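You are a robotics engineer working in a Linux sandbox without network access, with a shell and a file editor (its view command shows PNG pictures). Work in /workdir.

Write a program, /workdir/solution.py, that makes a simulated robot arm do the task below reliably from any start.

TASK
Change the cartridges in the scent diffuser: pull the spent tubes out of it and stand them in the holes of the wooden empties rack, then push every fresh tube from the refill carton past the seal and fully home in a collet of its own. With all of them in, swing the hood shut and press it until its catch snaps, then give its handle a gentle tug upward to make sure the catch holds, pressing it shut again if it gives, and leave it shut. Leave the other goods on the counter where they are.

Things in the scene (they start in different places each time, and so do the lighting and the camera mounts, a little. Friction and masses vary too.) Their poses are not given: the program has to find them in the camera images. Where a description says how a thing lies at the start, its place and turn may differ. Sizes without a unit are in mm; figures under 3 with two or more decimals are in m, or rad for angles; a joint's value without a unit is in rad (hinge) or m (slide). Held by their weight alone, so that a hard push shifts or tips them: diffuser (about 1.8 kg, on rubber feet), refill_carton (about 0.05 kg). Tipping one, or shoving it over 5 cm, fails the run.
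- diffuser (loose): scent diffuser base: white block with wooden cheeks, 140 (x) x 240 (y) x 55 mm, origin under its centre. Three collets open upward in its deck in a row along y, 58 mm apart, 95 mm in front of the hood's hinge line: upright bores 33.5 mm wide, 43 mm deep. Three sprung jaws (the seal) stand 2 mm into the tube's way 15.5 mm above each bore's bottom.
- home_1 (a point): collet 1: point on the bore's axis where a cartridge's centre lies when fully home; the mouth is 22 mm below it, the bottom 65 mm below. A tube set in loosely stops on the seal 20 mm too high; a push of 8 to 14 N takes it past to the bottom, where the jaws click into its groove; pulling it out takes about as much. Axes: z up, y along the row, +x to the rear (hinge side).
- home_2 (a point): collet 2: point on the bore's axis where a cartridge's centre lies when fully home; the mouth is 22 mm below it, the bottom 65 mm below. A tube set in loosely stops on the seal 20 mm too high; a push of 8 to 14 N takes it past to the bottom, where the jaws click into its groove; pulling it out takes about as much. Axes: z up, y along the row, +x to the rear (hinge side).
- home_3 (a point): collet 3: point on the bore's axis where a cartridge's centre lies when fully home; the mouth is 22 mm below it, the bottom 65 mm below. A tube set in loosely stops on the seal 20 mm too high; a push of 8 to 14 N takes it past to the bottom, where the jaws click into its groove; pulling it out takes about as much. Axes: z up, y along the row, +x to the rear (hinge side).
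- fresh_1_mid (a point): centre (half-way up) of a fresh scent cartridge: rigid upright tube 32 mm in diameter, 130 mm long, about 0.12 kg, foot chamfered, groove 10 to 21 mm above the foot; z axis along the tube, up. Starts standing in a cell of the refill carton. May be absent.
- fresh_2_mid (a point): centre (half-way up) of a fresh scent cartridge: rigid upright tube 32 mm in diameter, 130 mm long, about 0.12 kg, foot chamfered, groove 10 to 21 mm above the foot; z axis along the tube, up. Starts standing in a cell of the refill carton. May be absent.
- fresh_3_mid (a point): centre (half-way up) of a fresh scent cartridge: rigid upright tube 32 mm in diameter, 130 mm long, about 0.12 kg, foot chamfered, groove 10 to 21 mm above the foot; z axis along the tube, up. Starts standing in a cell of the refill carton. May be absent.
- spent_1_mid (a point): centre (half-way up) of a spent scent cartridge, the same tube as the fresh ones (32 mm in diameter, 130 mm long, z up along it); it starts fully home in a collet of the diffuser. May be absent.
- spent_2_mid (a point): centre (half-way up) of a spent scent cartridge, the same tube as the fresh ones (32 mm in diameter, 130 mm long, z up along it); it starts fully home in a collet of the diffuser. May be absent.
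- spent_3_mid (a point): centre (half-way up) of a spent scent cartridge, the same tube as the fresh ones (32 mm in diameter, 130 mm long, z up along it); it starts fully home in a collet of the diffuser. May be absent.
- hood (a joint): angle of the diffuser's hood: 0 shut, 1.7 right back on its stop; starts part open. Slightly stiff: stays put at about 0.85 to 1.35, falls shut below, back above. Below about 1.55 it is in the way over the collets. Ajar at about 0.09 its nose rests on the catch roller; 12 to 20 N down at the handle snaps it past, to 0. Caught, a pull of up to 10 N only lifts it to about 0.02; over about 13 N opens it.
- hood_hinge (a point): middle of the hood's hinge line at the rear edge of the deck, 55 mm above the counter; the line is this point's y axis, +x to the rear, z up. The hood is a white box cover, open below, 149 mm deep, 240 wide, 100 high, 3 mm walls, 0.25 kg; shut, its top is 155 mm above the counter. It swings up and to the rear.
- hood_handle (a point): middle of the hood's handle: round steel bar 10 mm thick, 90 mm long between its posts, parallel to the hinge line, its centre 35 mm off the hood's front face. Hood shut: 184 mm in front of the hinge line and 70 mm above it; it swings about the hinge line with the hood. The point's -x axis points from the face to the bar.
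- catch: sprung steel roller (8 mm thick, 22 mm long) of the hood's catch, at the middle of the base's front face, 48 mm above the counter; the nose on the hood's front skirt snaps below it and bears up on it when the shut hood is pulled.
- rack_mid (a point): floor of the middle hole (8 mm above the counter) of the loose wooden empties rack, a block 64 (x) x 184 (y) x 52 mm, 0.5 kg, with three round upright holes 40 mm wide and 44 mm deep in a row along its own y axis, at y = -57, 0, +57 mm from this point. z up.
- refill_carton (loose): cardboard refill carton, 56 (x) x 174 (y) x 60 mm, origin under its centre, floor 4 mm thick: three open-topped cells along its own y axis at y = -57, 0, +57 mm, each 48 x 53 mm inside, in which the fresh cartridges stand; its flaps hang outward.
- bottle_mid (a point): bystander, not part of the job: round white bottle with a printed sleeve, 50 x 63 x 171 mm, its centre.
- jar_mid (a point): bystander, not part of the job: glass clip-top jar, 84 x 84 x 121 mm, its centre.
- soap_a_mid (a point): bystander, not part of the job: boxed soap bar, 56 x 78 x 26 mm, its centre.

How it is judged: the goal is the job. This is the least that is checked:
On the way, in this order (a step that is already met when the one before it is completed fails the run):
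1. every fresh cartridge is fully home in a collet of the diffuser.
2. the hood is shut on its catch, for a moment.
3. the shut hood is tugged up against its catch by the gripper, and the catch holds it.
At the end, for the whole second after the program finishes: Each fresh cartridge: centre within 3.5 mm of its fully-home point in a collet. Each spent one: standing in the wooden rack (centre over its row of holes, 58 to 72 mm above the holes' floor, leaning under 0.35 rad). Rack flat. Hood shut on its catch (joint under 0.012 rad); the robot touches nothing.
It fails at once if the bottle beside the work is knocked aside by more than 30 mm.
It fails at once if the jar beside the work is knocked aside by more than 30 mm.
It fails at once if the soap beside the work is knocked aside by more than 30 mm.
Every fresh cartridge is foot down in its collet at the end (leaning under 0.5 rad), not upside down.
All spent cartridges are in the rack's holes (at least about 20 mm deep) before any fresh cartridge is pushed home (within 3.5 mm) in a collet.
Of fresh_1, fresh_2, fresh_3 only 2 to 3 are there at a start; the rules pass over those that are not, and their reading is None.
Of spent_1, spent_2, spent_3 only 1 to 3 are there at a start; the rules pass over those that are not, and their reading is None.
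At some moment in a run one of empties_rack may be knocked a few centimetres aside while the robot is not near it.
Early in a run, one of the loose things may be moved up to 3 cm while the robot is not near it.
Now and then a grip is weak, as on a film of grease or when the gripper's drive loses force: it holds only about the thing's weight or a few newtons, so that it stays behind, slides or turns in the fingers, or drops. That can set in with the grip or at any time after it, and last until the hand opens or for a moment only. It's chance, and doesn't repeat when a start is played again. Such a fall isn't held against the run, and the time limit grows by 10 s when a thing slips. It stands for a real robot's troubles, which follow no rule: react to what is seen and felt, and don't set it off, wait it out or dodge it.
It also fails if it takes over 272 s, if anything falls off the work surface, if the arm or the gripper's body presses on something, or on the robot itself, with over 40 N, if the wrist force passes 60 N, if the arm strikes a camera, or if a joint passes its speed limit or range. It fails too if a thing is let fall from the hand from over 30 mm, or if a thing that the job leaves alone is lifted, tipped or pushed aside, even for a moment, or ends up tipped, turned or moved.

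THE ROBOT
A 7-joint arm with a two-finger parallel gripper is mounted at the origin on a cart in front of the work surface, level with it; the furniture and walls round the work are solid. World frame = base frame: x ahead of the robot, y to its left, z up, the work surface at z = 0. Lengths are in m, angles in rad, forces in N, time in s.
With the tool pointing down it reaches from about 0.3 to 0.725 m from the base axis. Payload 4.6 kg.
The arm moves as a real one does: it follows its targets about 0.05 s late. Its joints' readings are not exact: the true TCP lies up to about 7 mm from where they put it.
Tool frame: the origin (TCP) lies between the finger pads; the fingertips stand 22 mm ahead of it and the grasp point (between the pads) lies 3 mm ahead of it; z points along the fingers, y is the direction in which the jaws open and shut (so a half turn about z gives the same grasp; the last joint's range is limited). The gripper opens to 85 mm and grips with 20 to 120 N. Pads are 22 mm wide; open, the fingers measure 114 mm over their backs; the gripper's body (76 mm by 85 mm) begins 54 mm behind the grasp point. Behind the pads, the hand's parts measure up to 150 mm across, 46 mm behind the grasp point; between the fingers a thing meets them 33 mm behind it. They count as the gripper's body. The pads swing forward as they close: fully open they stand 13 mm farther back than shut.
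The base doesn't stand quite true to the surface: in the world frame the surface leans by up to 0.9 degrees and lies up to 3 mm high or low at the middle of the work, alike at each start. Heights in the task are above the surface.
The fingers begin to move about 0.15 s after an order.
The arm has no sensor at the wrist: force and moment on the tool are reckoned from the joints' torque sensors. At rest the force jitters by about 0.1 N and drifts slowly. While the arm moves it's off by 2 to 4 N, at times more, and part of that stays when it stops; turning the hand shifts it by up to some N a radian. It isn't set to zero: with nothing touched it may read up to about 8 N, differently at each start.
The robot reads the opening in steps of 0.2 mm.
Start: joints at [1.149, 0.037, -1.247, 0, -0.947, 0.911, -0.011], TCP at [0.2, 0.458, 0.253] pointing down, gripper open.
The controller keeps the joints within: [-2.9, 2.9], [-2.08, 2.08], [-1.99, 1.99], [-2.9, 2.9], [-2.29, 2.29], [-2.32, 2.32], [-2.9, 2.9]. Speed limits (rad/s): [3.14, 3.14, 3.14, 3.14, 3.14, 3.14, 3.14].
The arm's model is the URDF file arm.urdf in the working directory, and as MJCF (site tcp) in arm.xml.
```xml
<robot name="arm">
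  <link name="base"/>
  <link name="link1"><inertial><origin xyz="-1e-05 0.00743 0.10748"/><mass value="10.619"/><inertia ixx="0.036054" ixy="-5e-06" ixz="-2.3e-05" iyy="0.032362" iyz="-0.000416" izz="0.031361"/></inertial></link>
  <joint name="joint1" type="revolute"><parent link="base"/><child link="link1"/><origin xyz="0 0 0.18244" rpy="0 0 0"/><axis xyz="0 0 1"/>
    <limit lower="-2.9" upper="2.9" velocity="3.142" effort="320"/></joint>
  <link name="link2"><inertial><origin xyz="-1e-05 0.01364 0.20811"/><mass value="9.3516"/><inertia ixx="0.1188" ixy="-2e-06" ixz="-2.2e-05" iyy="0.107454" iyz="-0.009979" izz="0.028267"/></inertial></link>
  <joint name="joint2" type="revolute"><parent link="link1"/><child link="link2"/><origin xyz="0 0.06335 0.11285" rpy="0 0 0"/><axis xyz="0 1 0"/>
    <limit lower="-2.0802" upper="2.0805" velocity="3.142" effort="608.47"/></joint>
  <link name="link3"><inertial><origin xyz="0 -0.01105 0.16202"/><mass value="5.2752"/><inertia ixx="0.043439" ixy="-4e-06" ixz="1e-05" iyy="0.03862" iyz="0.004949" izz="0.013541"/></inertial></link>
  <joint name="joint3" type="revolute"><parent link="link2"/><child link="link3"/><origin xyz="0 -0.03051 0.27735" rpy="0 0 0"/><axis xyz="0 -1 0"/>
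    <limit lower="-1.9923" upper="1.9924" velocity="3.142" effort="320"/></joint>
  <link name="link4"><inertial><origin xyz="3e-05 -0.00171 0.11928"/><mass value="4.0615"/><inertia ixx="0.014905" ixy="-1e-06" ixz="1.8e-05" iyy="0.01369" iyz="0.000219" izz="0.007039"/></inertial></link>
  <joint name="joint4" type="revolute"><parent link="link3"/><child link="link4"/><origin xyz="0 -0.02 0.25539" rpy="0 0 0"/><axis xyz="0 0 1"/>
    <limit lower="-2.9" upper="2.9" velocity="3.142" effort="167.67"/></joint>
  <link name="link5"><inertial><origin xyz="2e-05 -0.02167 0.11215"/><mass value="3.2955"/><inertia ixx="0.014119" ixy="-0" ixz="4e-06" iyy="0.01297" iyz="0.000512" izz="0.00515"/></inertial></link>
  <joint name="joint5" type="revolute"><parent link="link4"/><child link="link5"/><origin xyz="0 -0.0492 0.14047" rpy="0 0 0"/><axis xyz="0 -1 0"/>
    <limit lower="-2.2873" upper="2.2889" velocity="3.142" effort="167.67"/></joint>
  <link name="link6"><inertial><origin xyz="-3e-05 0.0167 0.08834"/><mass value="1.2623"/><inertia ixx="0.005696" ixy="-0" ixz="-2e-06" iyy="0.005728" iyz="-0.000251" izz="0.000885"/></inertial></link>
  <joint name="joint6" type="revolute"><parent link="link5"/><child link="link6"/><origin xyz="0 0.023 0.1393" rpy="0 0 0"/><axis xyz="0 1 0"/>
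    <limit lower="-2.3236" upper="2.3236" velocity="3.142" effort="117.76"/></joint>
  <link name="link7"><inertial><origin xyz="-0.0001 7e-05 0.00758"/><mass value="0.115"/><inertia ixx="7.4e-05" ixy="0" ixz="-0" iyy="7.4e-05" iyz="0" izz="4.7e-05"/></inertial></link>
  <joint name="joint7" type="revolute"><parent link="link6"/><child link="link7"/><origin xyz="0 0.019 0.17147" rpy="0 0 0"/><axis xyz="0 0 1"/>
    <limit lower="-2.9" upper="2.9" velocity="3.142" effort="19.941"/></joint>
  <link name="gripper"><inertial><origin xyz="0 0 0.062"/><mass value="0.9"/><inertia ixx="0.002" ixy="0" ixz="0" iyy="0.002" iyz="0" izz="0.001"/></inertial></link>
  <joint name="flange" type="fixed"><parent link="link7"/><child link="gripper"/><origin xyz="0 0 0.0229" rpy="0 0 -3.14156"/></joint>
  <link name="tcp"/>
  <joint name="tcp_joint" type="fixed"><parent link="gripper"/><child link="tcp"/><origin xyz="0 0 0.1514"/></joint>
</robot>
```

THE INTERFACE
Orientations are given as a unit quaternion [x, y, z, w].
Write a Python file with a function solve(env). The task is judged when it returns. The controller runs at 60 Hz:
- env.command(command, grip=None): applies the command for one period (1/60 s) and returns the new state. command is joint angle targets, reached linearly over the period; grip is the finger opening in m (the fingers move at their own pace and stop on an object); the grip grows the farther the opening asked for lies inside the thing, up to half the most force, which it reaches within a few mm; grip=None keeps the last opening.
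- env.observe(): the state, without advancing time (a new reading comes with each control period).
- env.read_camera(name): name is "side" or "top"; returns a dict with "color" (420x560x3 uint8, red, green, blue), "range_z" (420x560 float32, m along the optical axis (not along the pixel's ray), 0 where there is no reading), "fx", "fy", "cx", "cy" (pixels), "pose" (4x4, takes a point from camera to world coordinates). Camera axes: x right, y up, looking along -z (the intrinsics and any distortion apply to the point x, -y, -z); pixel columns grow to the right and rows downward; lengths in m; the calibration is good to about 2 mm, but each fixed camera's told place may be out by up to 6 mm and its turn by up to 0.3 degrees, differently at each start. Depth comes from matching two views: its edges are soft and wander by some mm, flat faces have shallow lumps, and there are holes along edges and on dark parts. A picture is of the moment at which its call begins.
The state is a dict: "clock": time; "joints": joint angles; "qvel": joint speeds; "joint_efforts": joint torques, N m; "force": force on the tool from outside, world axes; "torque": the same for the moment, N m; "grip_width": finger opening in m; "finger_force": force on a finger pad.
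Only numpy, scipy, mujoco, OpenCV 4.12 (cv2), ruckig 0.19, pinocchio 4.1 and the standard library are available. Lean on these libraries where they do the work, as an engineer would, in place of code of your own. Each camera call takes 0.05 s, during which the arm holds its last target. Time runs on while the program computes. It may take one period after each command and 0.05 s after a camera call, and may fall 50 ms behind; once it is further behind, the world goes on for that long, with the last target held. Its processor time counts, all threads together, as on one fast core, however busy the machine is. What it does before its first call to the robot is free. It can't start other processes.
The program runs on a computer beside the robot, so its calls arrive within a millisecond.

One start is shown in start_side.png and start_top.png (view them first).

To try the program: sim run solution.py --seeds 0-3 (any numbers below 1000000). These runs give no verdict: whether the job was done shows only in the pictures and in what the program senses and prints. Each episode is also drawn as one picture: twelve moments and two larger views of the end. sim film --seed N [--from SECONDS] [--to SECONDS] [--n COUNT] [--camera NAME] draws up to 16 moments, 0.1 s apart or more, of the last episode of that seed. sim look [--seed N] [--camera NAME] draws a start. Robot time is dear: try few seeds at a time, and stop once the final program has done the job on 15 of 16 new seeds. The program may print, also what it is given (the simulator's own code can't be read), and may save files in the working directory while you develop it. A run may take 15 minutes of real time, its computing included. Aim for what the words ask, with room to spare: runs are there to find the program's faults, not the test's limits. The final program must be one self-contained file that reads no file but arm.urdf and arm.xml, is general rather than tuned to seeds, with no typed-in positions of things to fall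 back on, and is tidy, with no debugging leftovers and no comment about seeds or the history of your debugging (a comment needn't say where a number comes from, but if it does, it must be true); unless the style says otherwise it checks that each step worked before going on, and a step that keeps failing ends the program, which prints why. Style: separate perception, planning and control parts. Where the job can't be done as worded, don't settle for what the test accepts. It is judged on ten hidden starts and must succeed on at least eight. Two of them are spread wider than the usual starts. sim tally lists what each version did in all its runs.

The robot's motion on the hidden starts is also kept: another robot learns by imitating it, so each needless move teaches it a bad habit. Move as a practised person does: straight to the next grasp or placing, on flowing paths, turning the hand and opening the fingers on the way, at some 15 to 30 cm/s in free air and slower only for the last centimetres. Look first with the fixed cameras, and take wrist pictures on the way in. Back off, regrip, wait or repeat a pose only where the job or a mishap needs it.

View /workdir/start_side.png

View /workdir/start_top.png

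```bash
cd /workdir; ls -la; cat arm.xml; sim --help; nproc; python -V
```

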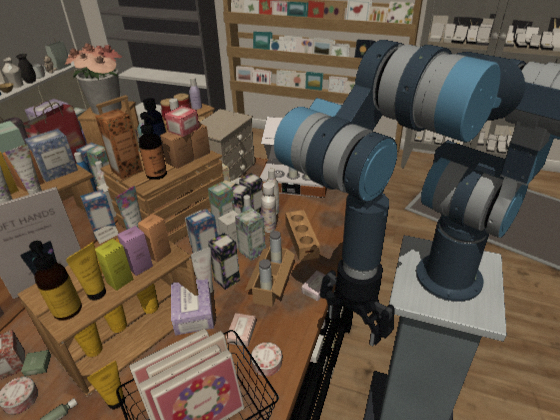

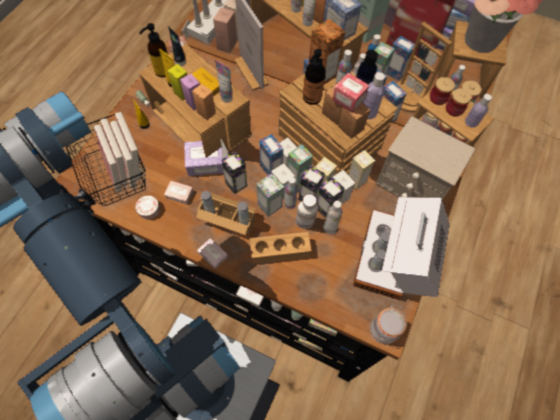

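```text
total 772
drwxr-xr-x  3 agent agent   4096 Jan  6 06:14 .
drwxr-xr-x 23 root  root    4096 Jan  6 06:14 ..
-rw-r--r--  1 agent agent   3485 Jan  1  1970 arm.urdf
-rw-r--r--  1 agent agent   2422 Jan  1  1970 arm.xml
drwxr-xr-x  2 agent agent   4096 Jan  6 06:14 pics
-rw-r--r--  1 agent agent 416709 Jan  1  1970 start_side.png
-rw-r--r--  1 agent agent 352029 Jan  1  1970 start_top.png
<mujoco model="arm">
  <compiler angle="radian" eulerseq="XYZ"/>
  <worldbody>
    <body name="link1" pos="0 0 0.18244" euler="0 0 0">
      <joint name="joint1" axis="0 0 1" range="-2.9 2.9" armature="2.44"/>
      <inertial pos="-1e-05 0.00743 0.10748" mass="10.619" fullinertia="0.036054 0.032362 0.031361 -5e-06 -2.3e-05 -0.000416"/>
      <body name="link2" pos="0 0.06335 0.11285" euler="0 0 0">
        <joint name="joint2" axis="0 1 0" range="-2.0802 2.0805" armature="5.05"/>
        <inertial pos="-1e-05 0.01364 0.20811" mass="9.3516" fullinertia="0.1188 0.107454 0.028267 -2e-06 -2.2e-05 -0.009979"/>
        <body name="link3" pos="0 -0.03051 0.27735" euler="0 0 0">
          <joint name="joint3" axis="0 -1 0" range="-1.9923 1.9924" armature="2.29"/>
          <inertial pos="0 -0.01105 0.16202" mass="5.2752" fullinertia="0.043439 0.03862 0.013541 -4e-06 1e-05 0.004949"/>
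          <body name="link4" pos="0 -0.02 0.25539" euler="0 0 0">
            <joint name="joint4" axis="0 0 1" range="-2.9 2.9" armature="4.25"/>
            <inertial pos="3e-05 -0.00171 0.11928" mass="4.0615" fullinertia="0.014905 0.01369 0.007039 -1e-06 1.8e-05 0.000219"/>
            <body name="link5" pos="0 -0.0492 0.14047" euler="0 0 0">
              <joint name="joint5" axis="0 -1 0" range="-2.2873 2.2889" armature="2.46"/>
              <inertial pos="2e-05 -0.02167 0.11215" mass="3.2955" fullinertia="0.014119 0.01297 0.00515 -0 4e-06 0.000512"/>
              <body name="link6" pos="0 0.023 0.1393" euler="0 0 0">
                <joint name="joint6" axis="0 1 0" range="-2.3236 2.3236" armature="0.734"/>
                <inertial pos="-3e-05 0.0167 0.08834" mass="1.2623" fullinertia="0.005696 0.005728 0.000885 -0 -2e-06 -0.000251"/>
                <body name="link7" pos="0 0.019 0.17147" euler="0 0 0">
                  <joint name="joint7" axis="0 0 1" range="-2.9 2.9" armature="0.155"/>
                  <inertial pos="-0.0001 7e-05 0.00758" mass="0.115" fullinertia="7.4e-05 7.4e-05 4.7e-05 0 -0 0"/>
                  <body name="gripper" pos="0 0 0.0229" euler="0 0 -3.14156">
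                    <inertial pos="0 0 0.062" mass="0.9" diaginertia="0.002 0.002 0.001"/>
                    <site name="tcp" pos="0 0 0.1514"/>
                  </body>
                </body>
              </body>
            </body>
          </body>
        </body>
      </body>
    </body>
  </worldbody>
</mujoco>usage: sim [-h] {run,look,film,tally} ...

positional arguments:
  {run,look,film,tally}

options:
  -h, --help            show this help message and exit
4
Python 3.13.15
```

```bash
cd /workdir; sim run --help; sim look --help; sim film --help; sim tally --help; ls pics; python -c "import matplotlib; print(matplotlib.__version__)"; pip list 2>/dev/null
```

```text
usage: sim run [-h] [--seeds SEEDS] [--film] program

positional arguments:
  program

options:
  -h, --help     show this help message and exit
  --seeds SEEDS
  --film
usage: sim look [-h] [--seed SEED] [--camera CAMERA]

options:
  -h, --help       show this help message and exit
  --seed SEED
  --camera CAMERA
usage: sim film [-h] [--seed SEED] [--from START] [--to STOP] [--n N]
                [--camera CAMERA]

options:
  -h, --help       show this help message and exit
  --seed SEED
  --from START
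  --to STOP
  --n N
  --camera CAMERA
usage: sim tally [-h] [program]

positional arguments:
  program

options:
  -h, --help  show this help message and exit
Traceback (most recent call last):
  File "<string>", line 1, in <module>
    import matplotlib; print(matplotlib.__version__)
    ^^^^^^^^^^^^^^^^^
ModuleNotFoundError: No module named 'matplotlib'
```

```bash
cd /workdir; mkdir -p data; cat > grab.py <<'E'
import numpy as np, pickle, os, glob
def solve(env):
    out={}
    out['s']=env.observe()
    for n in ('top','side'):
        out[n]=[env.read_camera(n) for _ in range(3)]
    k=len(glob.glob('/workdir/data/g*.pkl'))
    import hashlib
    h=hashlib.md5(out['top'][0]['pose'].tobytes()).hexdigest()[:6]
    pickle.dump(out,open(f'/workdir/data/g_{h}.pkl','wb'))
    print(h,out['s'])
    for n in ('top','side'):
        c=out[n][0]; print({k:v for k,v in c.items() if k not in('color','range_z')})
E
time sim run grab.py --seeds 0-3; ls data pics
```

```text
seed 0: ran (1.6 s)
  peaks (forces smoothed over 0.04 s; joint_speed as a share of its limit): {'wrist_N': 0.03, 'joint_speed': 0.0}
  printed:
    de34a4 {'clock': 0.0, 'joints': array([ 1.14868476e+00,  3.71733282e-02, -1.24700847e+00,  6.26053370e-05,
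           -9.47191109e-01,  9.10663990e-01, -1.12748287e-02]), 'qvel': array([-0.0038498 , -0.00169384, -0.00257289, -0.0001646 ,  0.00143944,
            0.00558502,  0.00045415]), 'joint_efforts': array([  0.84441868, -52.00410051,  53.50405877,  -1.79794426,
             6.38447975,   0.91318553,  -0.13811609]), 'force': array([ 1.9419268 ,  2.12524712, -3.45726836]), 'torque': array([ 0.24515845, -0.46034358, -0.14721681]), 'finger_force': 0.0, 'grip_width': 0.085408}
    {'fx': 456.346760647124, 'fy': 456.346760647124, 'cx': 274.2668879716648, 'cy': 207.50552982305285, 'pose': array([[ 0.43369906,  0.80998196, -0.3947586 , -0.01608984],
           [-0.90104785,  0.39191509, -0.18578303, -0.2250848 ],
           [ 0.00423095,  0.43627032,  0.89980571,  1.34279765],
           [ 0.        ,  0.        ,  0.        ,  1.        ]])}
    {'fx': 435.634356500923, 'fy': 435.634356500923, 'cx': 287.6437960074768, 'cy': 204.1664049146867, 'pose': array([[-0.94081871,  0.17998066, -0.28717088,  0.09914535],
           [-0.33850886, -0.54026374,  0.77040694,  1.01688124],
           [-0.01648966,  0.82202315,  0.56921528,  0.91609939],
           [ 0.        ,  0.        ,  0.        ,  1.        ]])}
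seed 1: ran (1.6 s)
  peaks (forces smoothed over 0.04 s; joint_speed as a share of its limit): {'wrist_N': 0.03, 'joint_speed': 0.0}
  printed:
    d9a1a4 {'clock': 0.0, 'joints': array([ 1.14870096e+00,  3.71881793e-02, -1.24703107e+00,  4.64750514e-05,
           -9.47186531e-01,  9.10706853e-01, -1.13068590e-02]), 'qvel': array([-0.00331105, -0.0003256 ,  0.00445616,  0.00302262,  0.00190191,
            0.00278848,  0.00150966]), 'joint_efforts': array([  0.97394143, -50.67358838,  53.78014442,  -1.96889853,
             8.26040913,  -0.75074771,  -0.15803157]), 'force': array([-0.12752702, -3.17192622, -0.92242001]), 'torque': array([-0.13199026,  0.04049053, -0.15824225]), 'finger_force': 0.0, 'grip_width': 0.085408}
    {'fx': 456.346760647124, 'fy': 456.346760647124, 'cx': 274.2668879716648, 'cy': 207.50552982305285, 'pose': array([[ 0.42170441,  0.82647162, -0.3729746 , -0.0162916 ],
           [-0.90668224,  0.37998667, -0.18313232, -0.23577521],
           [-0.00962829,  0.41539715,  0.9095892 ,  1.33831241],
           [ 0.        ,  0.        ,  0.        ,  1.        ]])}
    {'fx': 435.634356500923, 'fy': 435.634356500923, 'cx': 287.6437960074768, 'cy': 204.1664049146867, 'pose': array([[-0.94679905,  0.17930531, -0.26724738,  0.11661356],
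           [-0.32163996, -0.55538796,  0.76687153,  1.02187187],
           [-0.01092184,  0.81203068,  0.58351255,  0.93938819],
           [ 0.        ,  0.        ,  0.        ,  1.        ]])}
seed 2: ran (1.6 s)
  peaks (forces smoothed over 0.04 s; joint_speed as a share of its limit): {'wrist_N': 0.03, 'joint_speed': 0.0}
  printed:
    3e19bb {'clock': 0.0, 'joints': array([ 1.14872278e+00,  3.71887340e-02, -1.24702065e+00,  6.10941783e-05,
           -9.47204162e-01,  9.10719854e-01, -1.12960593e-02]), 'qvel': array([ 0.00213106,  0.00114436,  0.00268621, -0.00285052,  0.0014471 ,
            0.00090862,  0.00037081]), 'joint_efforts': array([ 2.40592229e-01, -5.19580953e+01,  5.42994044e+01, -2.64606096e+00,
            7.59612415e+00, -5.73514751e-02, -2.43584597e-02]), 'force': array([-0.15956122, -0.26659565, -3.27187997]), 'torque': array([ 0.13518466,  0.21931583, -0.02761248]), 'finger_force': 0.0, 'grip_width': 0.085408}
    {'fx': 456.346760647124, 'fy': 456.346760647124, 'cx': 274.2668879716648, 'cy': 207.50552982305285, 'pose': array([[ 0.41567126,  0.82332842, -0.38645532, -0.03016121],
           [-0.90944571,  0.37101136, -0.18777397, -0.24330098],
           [-0.01122033,  0.42951238,  0.90299126,  1.36711333],
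           [ 0.        ,  0.        ,  0.        ,  1.        ]])}
    {'fx': 435.634356500923, 'fy': 435.634356500923, 'cx': 287.6437960074768, 'cy': 204.1664049146867, 'pose': array([[-0.93945152,  0.17892629, -0.29226053,  0.12171668],
           [-0.34166038, -0.55485969,  0.75855053,  1.01681943],
           [-0.02643896,  0.8124753 ,  0.5823958 ,  0.93450004],
           [ 0.        ,  0.        ,  0.        ,  1.        ]])}
seed 3: ran (1.6 s)
  peaks (forces smoothed over 0.04 s; joint_speed as a share of its limit): {'wrist_N': 0.03, 'joint_speed': 0.0}
  printed:
    4e9a37 {'clock': 0.0, 'joints': array([ 1.14870706e+00,  3.71858182e-02, -1.24703684e+00,  5.92525964e-05,
           -9.47164721e-01,  9.10698315e-01, -1.12909494e-02]), 'qvel': array([ 0.00020795,  0.00187148, -0.00024874, -0.00199271, -0.00033783,
           -0.00224974, -0.00010965]), 'joint_efforts': array([ 7.38168673e-01, -4.95744708e+01,  5.15403267e+01, -2.02378432e+00,
            6.51527489e+00,  3.56209390e-01, -2.37715865e-02]), 'force': array([1.35150523, 0.75464005, 1.61080712]), 'torque': array([ 0.09988912, -0.12942476, -0.03588939]), 'finger_force': 0.0, 'grip_width': 0.085408}
    {'fx': 456.346760647124, 'fy': 456.346760647124, 'cx': 274.2668879716648, 'cy': 207.50552982305285, 'pose': array([[ 4.50872441e-01,  8.09183591e-01, -3.76743888e-01,
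            -1.48861381e-02],
           [-8.92587754e-01,  4.08236357e-01, -1.91390122e-01,
            -2.43726893e-01],
           [-1.06919350e-03,  4.22569512e-01,  9.06329887e-01,
             1.36210514e+00],
           [ 0.00000000e+00,  0.00000000e+00,  0.00000000e+00,
             1.00000000e+00]])}
    {'fx': 435.634356500923, 'fy': 435.634356500923, 'cx': 287.6437960074768, 'cy': 204.1664049146867, 'pose': array([[-0.92492733,  0.2362899 , -0.29778602,  0.09868579],
           [-0.37967921, -0.53549029,  0.75438309,  1.01436284],
           [ 0.01879158,  0.8108127 ,  0.58500397,  0.93108336],
           [ 0.        ,  0.        ,  0.        ,  1.        ]])}
4 run
data:
g_3e19bb.pkl
g_4e9a37.pkl
g_d9a1a4.pkl
g_de34a4.pkl

pics:

real	0m27.292s
user	0m0.056s
sys	0m0.017s
```

```bash
cd /workdir; mv data/g_de34a4.pkl data/s0.pkl; mv data/g_d9a1a4.pkl data/s1.pkl; mv data/g_3e19bb.pkl data/s2.pkl; mv data/g_4e9a37.pkl data/s3.pkl
cat > grab.py <<'E'
import numpy as np, pickle, hashlib
def solve(env):
    out={}
    out['s']=env.observe()
    for n in ('top','side'):
        out[n]=[env.read_camera(n) for _ in range(3)]
    h=hashlib.md5(out['top'][0]['pose'].tobytes()).hexdigest()[:6]
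    pickle.dump(out,open(f'/workdir/data/g_{h}.pkl','wb'))
    print('HASH',h)
E
sim run grab.py --seeds 4-15 > log.txt; grep -E "^seed|HASH" log.txt | paste - - | awk '{gsub(":","",$2); print "mv data/g_"$NF".pkl data/s"$2".pkl"}' | sh; ls data
cat > v.py <<'E'
import pickle,cv2,numpy as np
for cam in ('top','side'):
  for b in (0,1):
    ims=[]
    for s in range(b*8,b*8+8):
        d=pickle.load(open(f'data/s{s}.pkl','rb'))
        im=d[cam][0]['color'][...,::-1]
        im=im[120:380,140:500] if cam=='top' else im[80:340,120:480]
        im=cv2.resize(im,None,fx=1.4,fy=1.4,interpolation=cv2.INTER_CUBIC)
        cv2.putText(im,str(s),(5,20),0,.7,(0,255,0),2)
        ims.append(im)
    cv2.imwrite(f'pics/m_{cam}{b}.png',np.vstack([np.hstack(ims[:4]),np.hstack(ims[4:])]))
E
python v.py
```

View /workdir/pics/m_top0.png

View /workdir/pics/m_top1.png

View /workdir/pics/m_side0.png

```text
s0.pkl
s1.pkl
s10.pkl
s11.pkl
s12.pkl
s13.pkl
s14.pkl
s15.pkl
s2.pkl
s3.pkl
s4.pkl
s5.pkl
s6.pkl
s7.pkl
s8.pkl
s9.pkl
```

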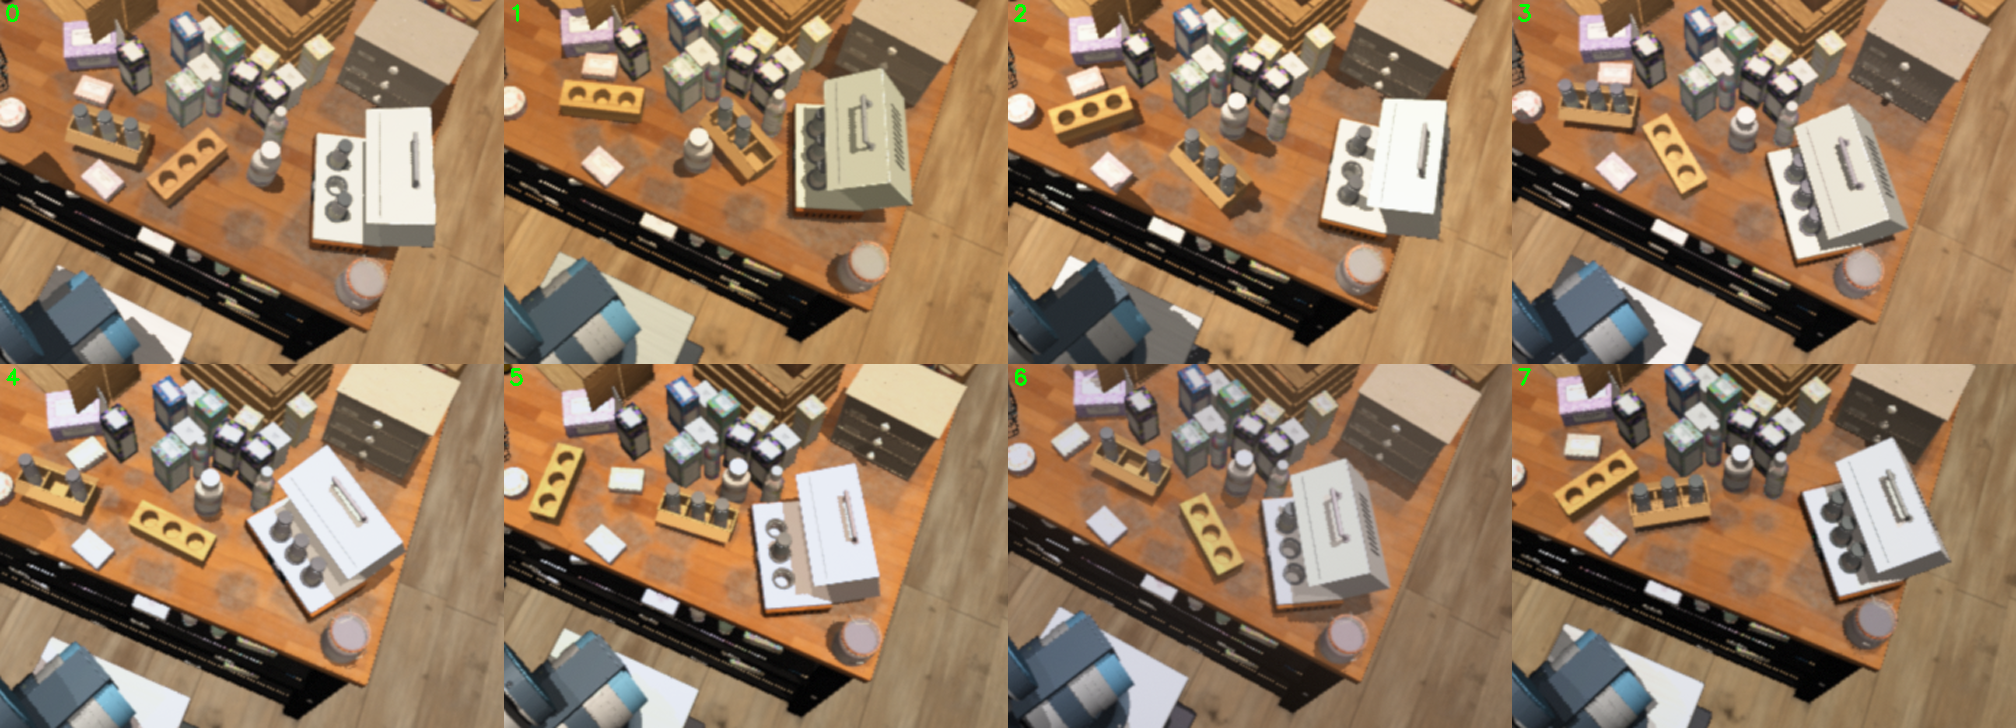

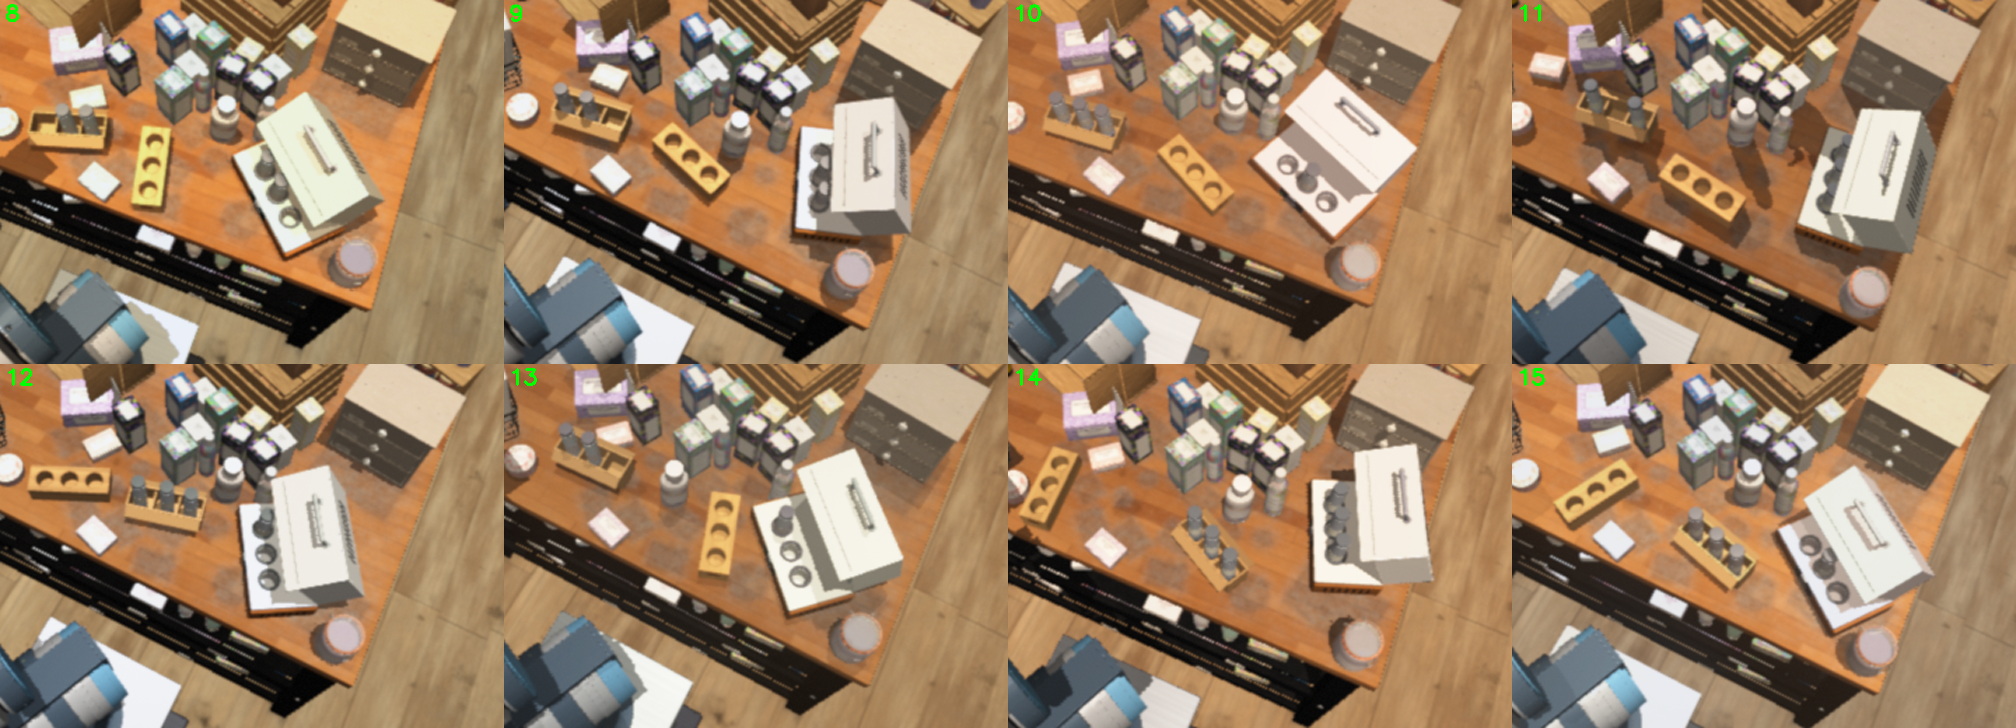

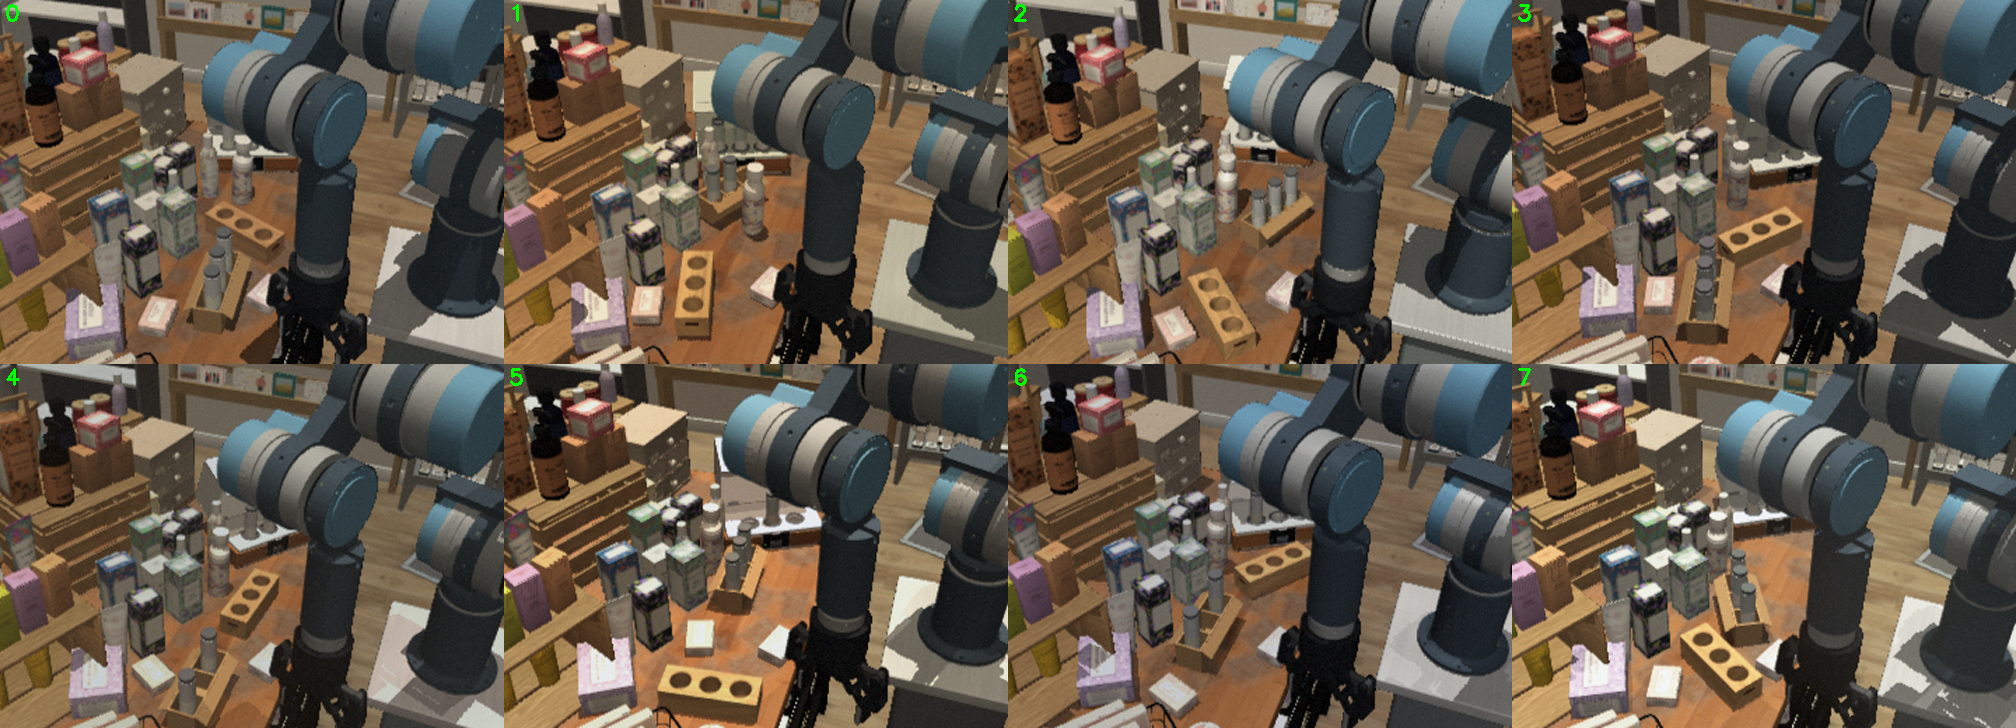

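```bash
cd /workdir; cat > u.py <<'E'
import pickle,cv2,numpy as np
def load(s): return pickle.load(open(f'data/s{s}.pkl','rb'))
def cloud(c):
    z=c['range_z']; v,u=np.mgrid[:z.shape[0],:z.shape[1]]
    p=np.stack([(u-c['cx'])/c['fx']*z,-(v-c['cy'])/c['fy']*z,-z],-1)
    return p@c['pose'][:3,:3].T+c['pose'][:3,3], z>0
def hmap(P,col,x=(0.15,0.9),y=(-0.75,0.5),res=0.003,zmax=0.35):
    H=int((x[1]-x[0])/res);W=int((y[1]-y[0])/res)
    i=((x[1]-P[:,0])/res).astype(int);j=((y[1]-P[:,1])/res).astype(int)
    k=(i>=0)&(i<H)&(j>=0)&(j<W)&(P[:,2]>-.05)
    o=np.argsort(P[k,2]);i=i[k][o];j=j[k][o]
    h=np.full((H,W),-1.);h[i,j]=P[k,2][o];C=np.zeros((H,W,3),np.uint8);C[i,j]=col[k][o][:,::-1]
    hc=cv2.applyColorMap((np.clip((h+.02)/zmax,0,1)*255).astype(np.uint8),cv2.COLORMAP_TURBO);hc[h==-1]=0
    return hc,C
E
cat > v.py <<'E'
from u import *
d=load(0)
rows=[]
for cam in('top','side'):
    c=d[cam][0];P,m=cloud(c)
    a,b=hmap(P[m],c['color'][m],res=.004)
    rows.append(np.hstack([a,b]))
im=cv2.resize(np.vstack(rows),None,fx=3,fy=3,interpolation=0)
for x in np.arange(.2,.9,.1): cv2.putText(im,f'{x:.1f}',(0,int((.9-x)/.004*3)),0,.5,(255,255,255),1)
for y in np.arange(-.7,.5,.1): cv2.putText(im,f'|{y:.1f}',(int((.5-y)/.004*3),555),0,.5,(255,255,255),1)
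cv2.imwrite('pics/a.png',im)
c=d['top'][0];P,m=cloud(c)
h=cv2.applyColorMap((np.clip((P[...,2]+.02)/.3,0,1)*255).astype(np.uint8),cv2.COLORMAP_TURBO);h[~m]=0
f=lambda i:cv2.resize(i[170:320,170:470],None,fx=6,fy=6,interpolation=0)
cv2.imwrite('pics/b.png',np.vstack([f(h),f(c['color'][...,::-1])]))
for cam in('top','side'):
  z=[k['range_z'] for k in d[cam]];mm=(z[0]>0)&(z[1]>0)&(z[0]<1.6)
  print(np.percentile(abs(z[0]-z[1])[mm],[50,90,99]), np.std(d[cam][0]['color'].astype(float)-d[cam][1]['color']))
E
python v.py
```

View /workdir/pics/a.png

View /workdir/pics/b.png

```text
[0.00330114 0.0108701  0.02580135] 0.9866986138353798
[0.00277537 0.0089715  0.02477877] 2.93584848794773
```

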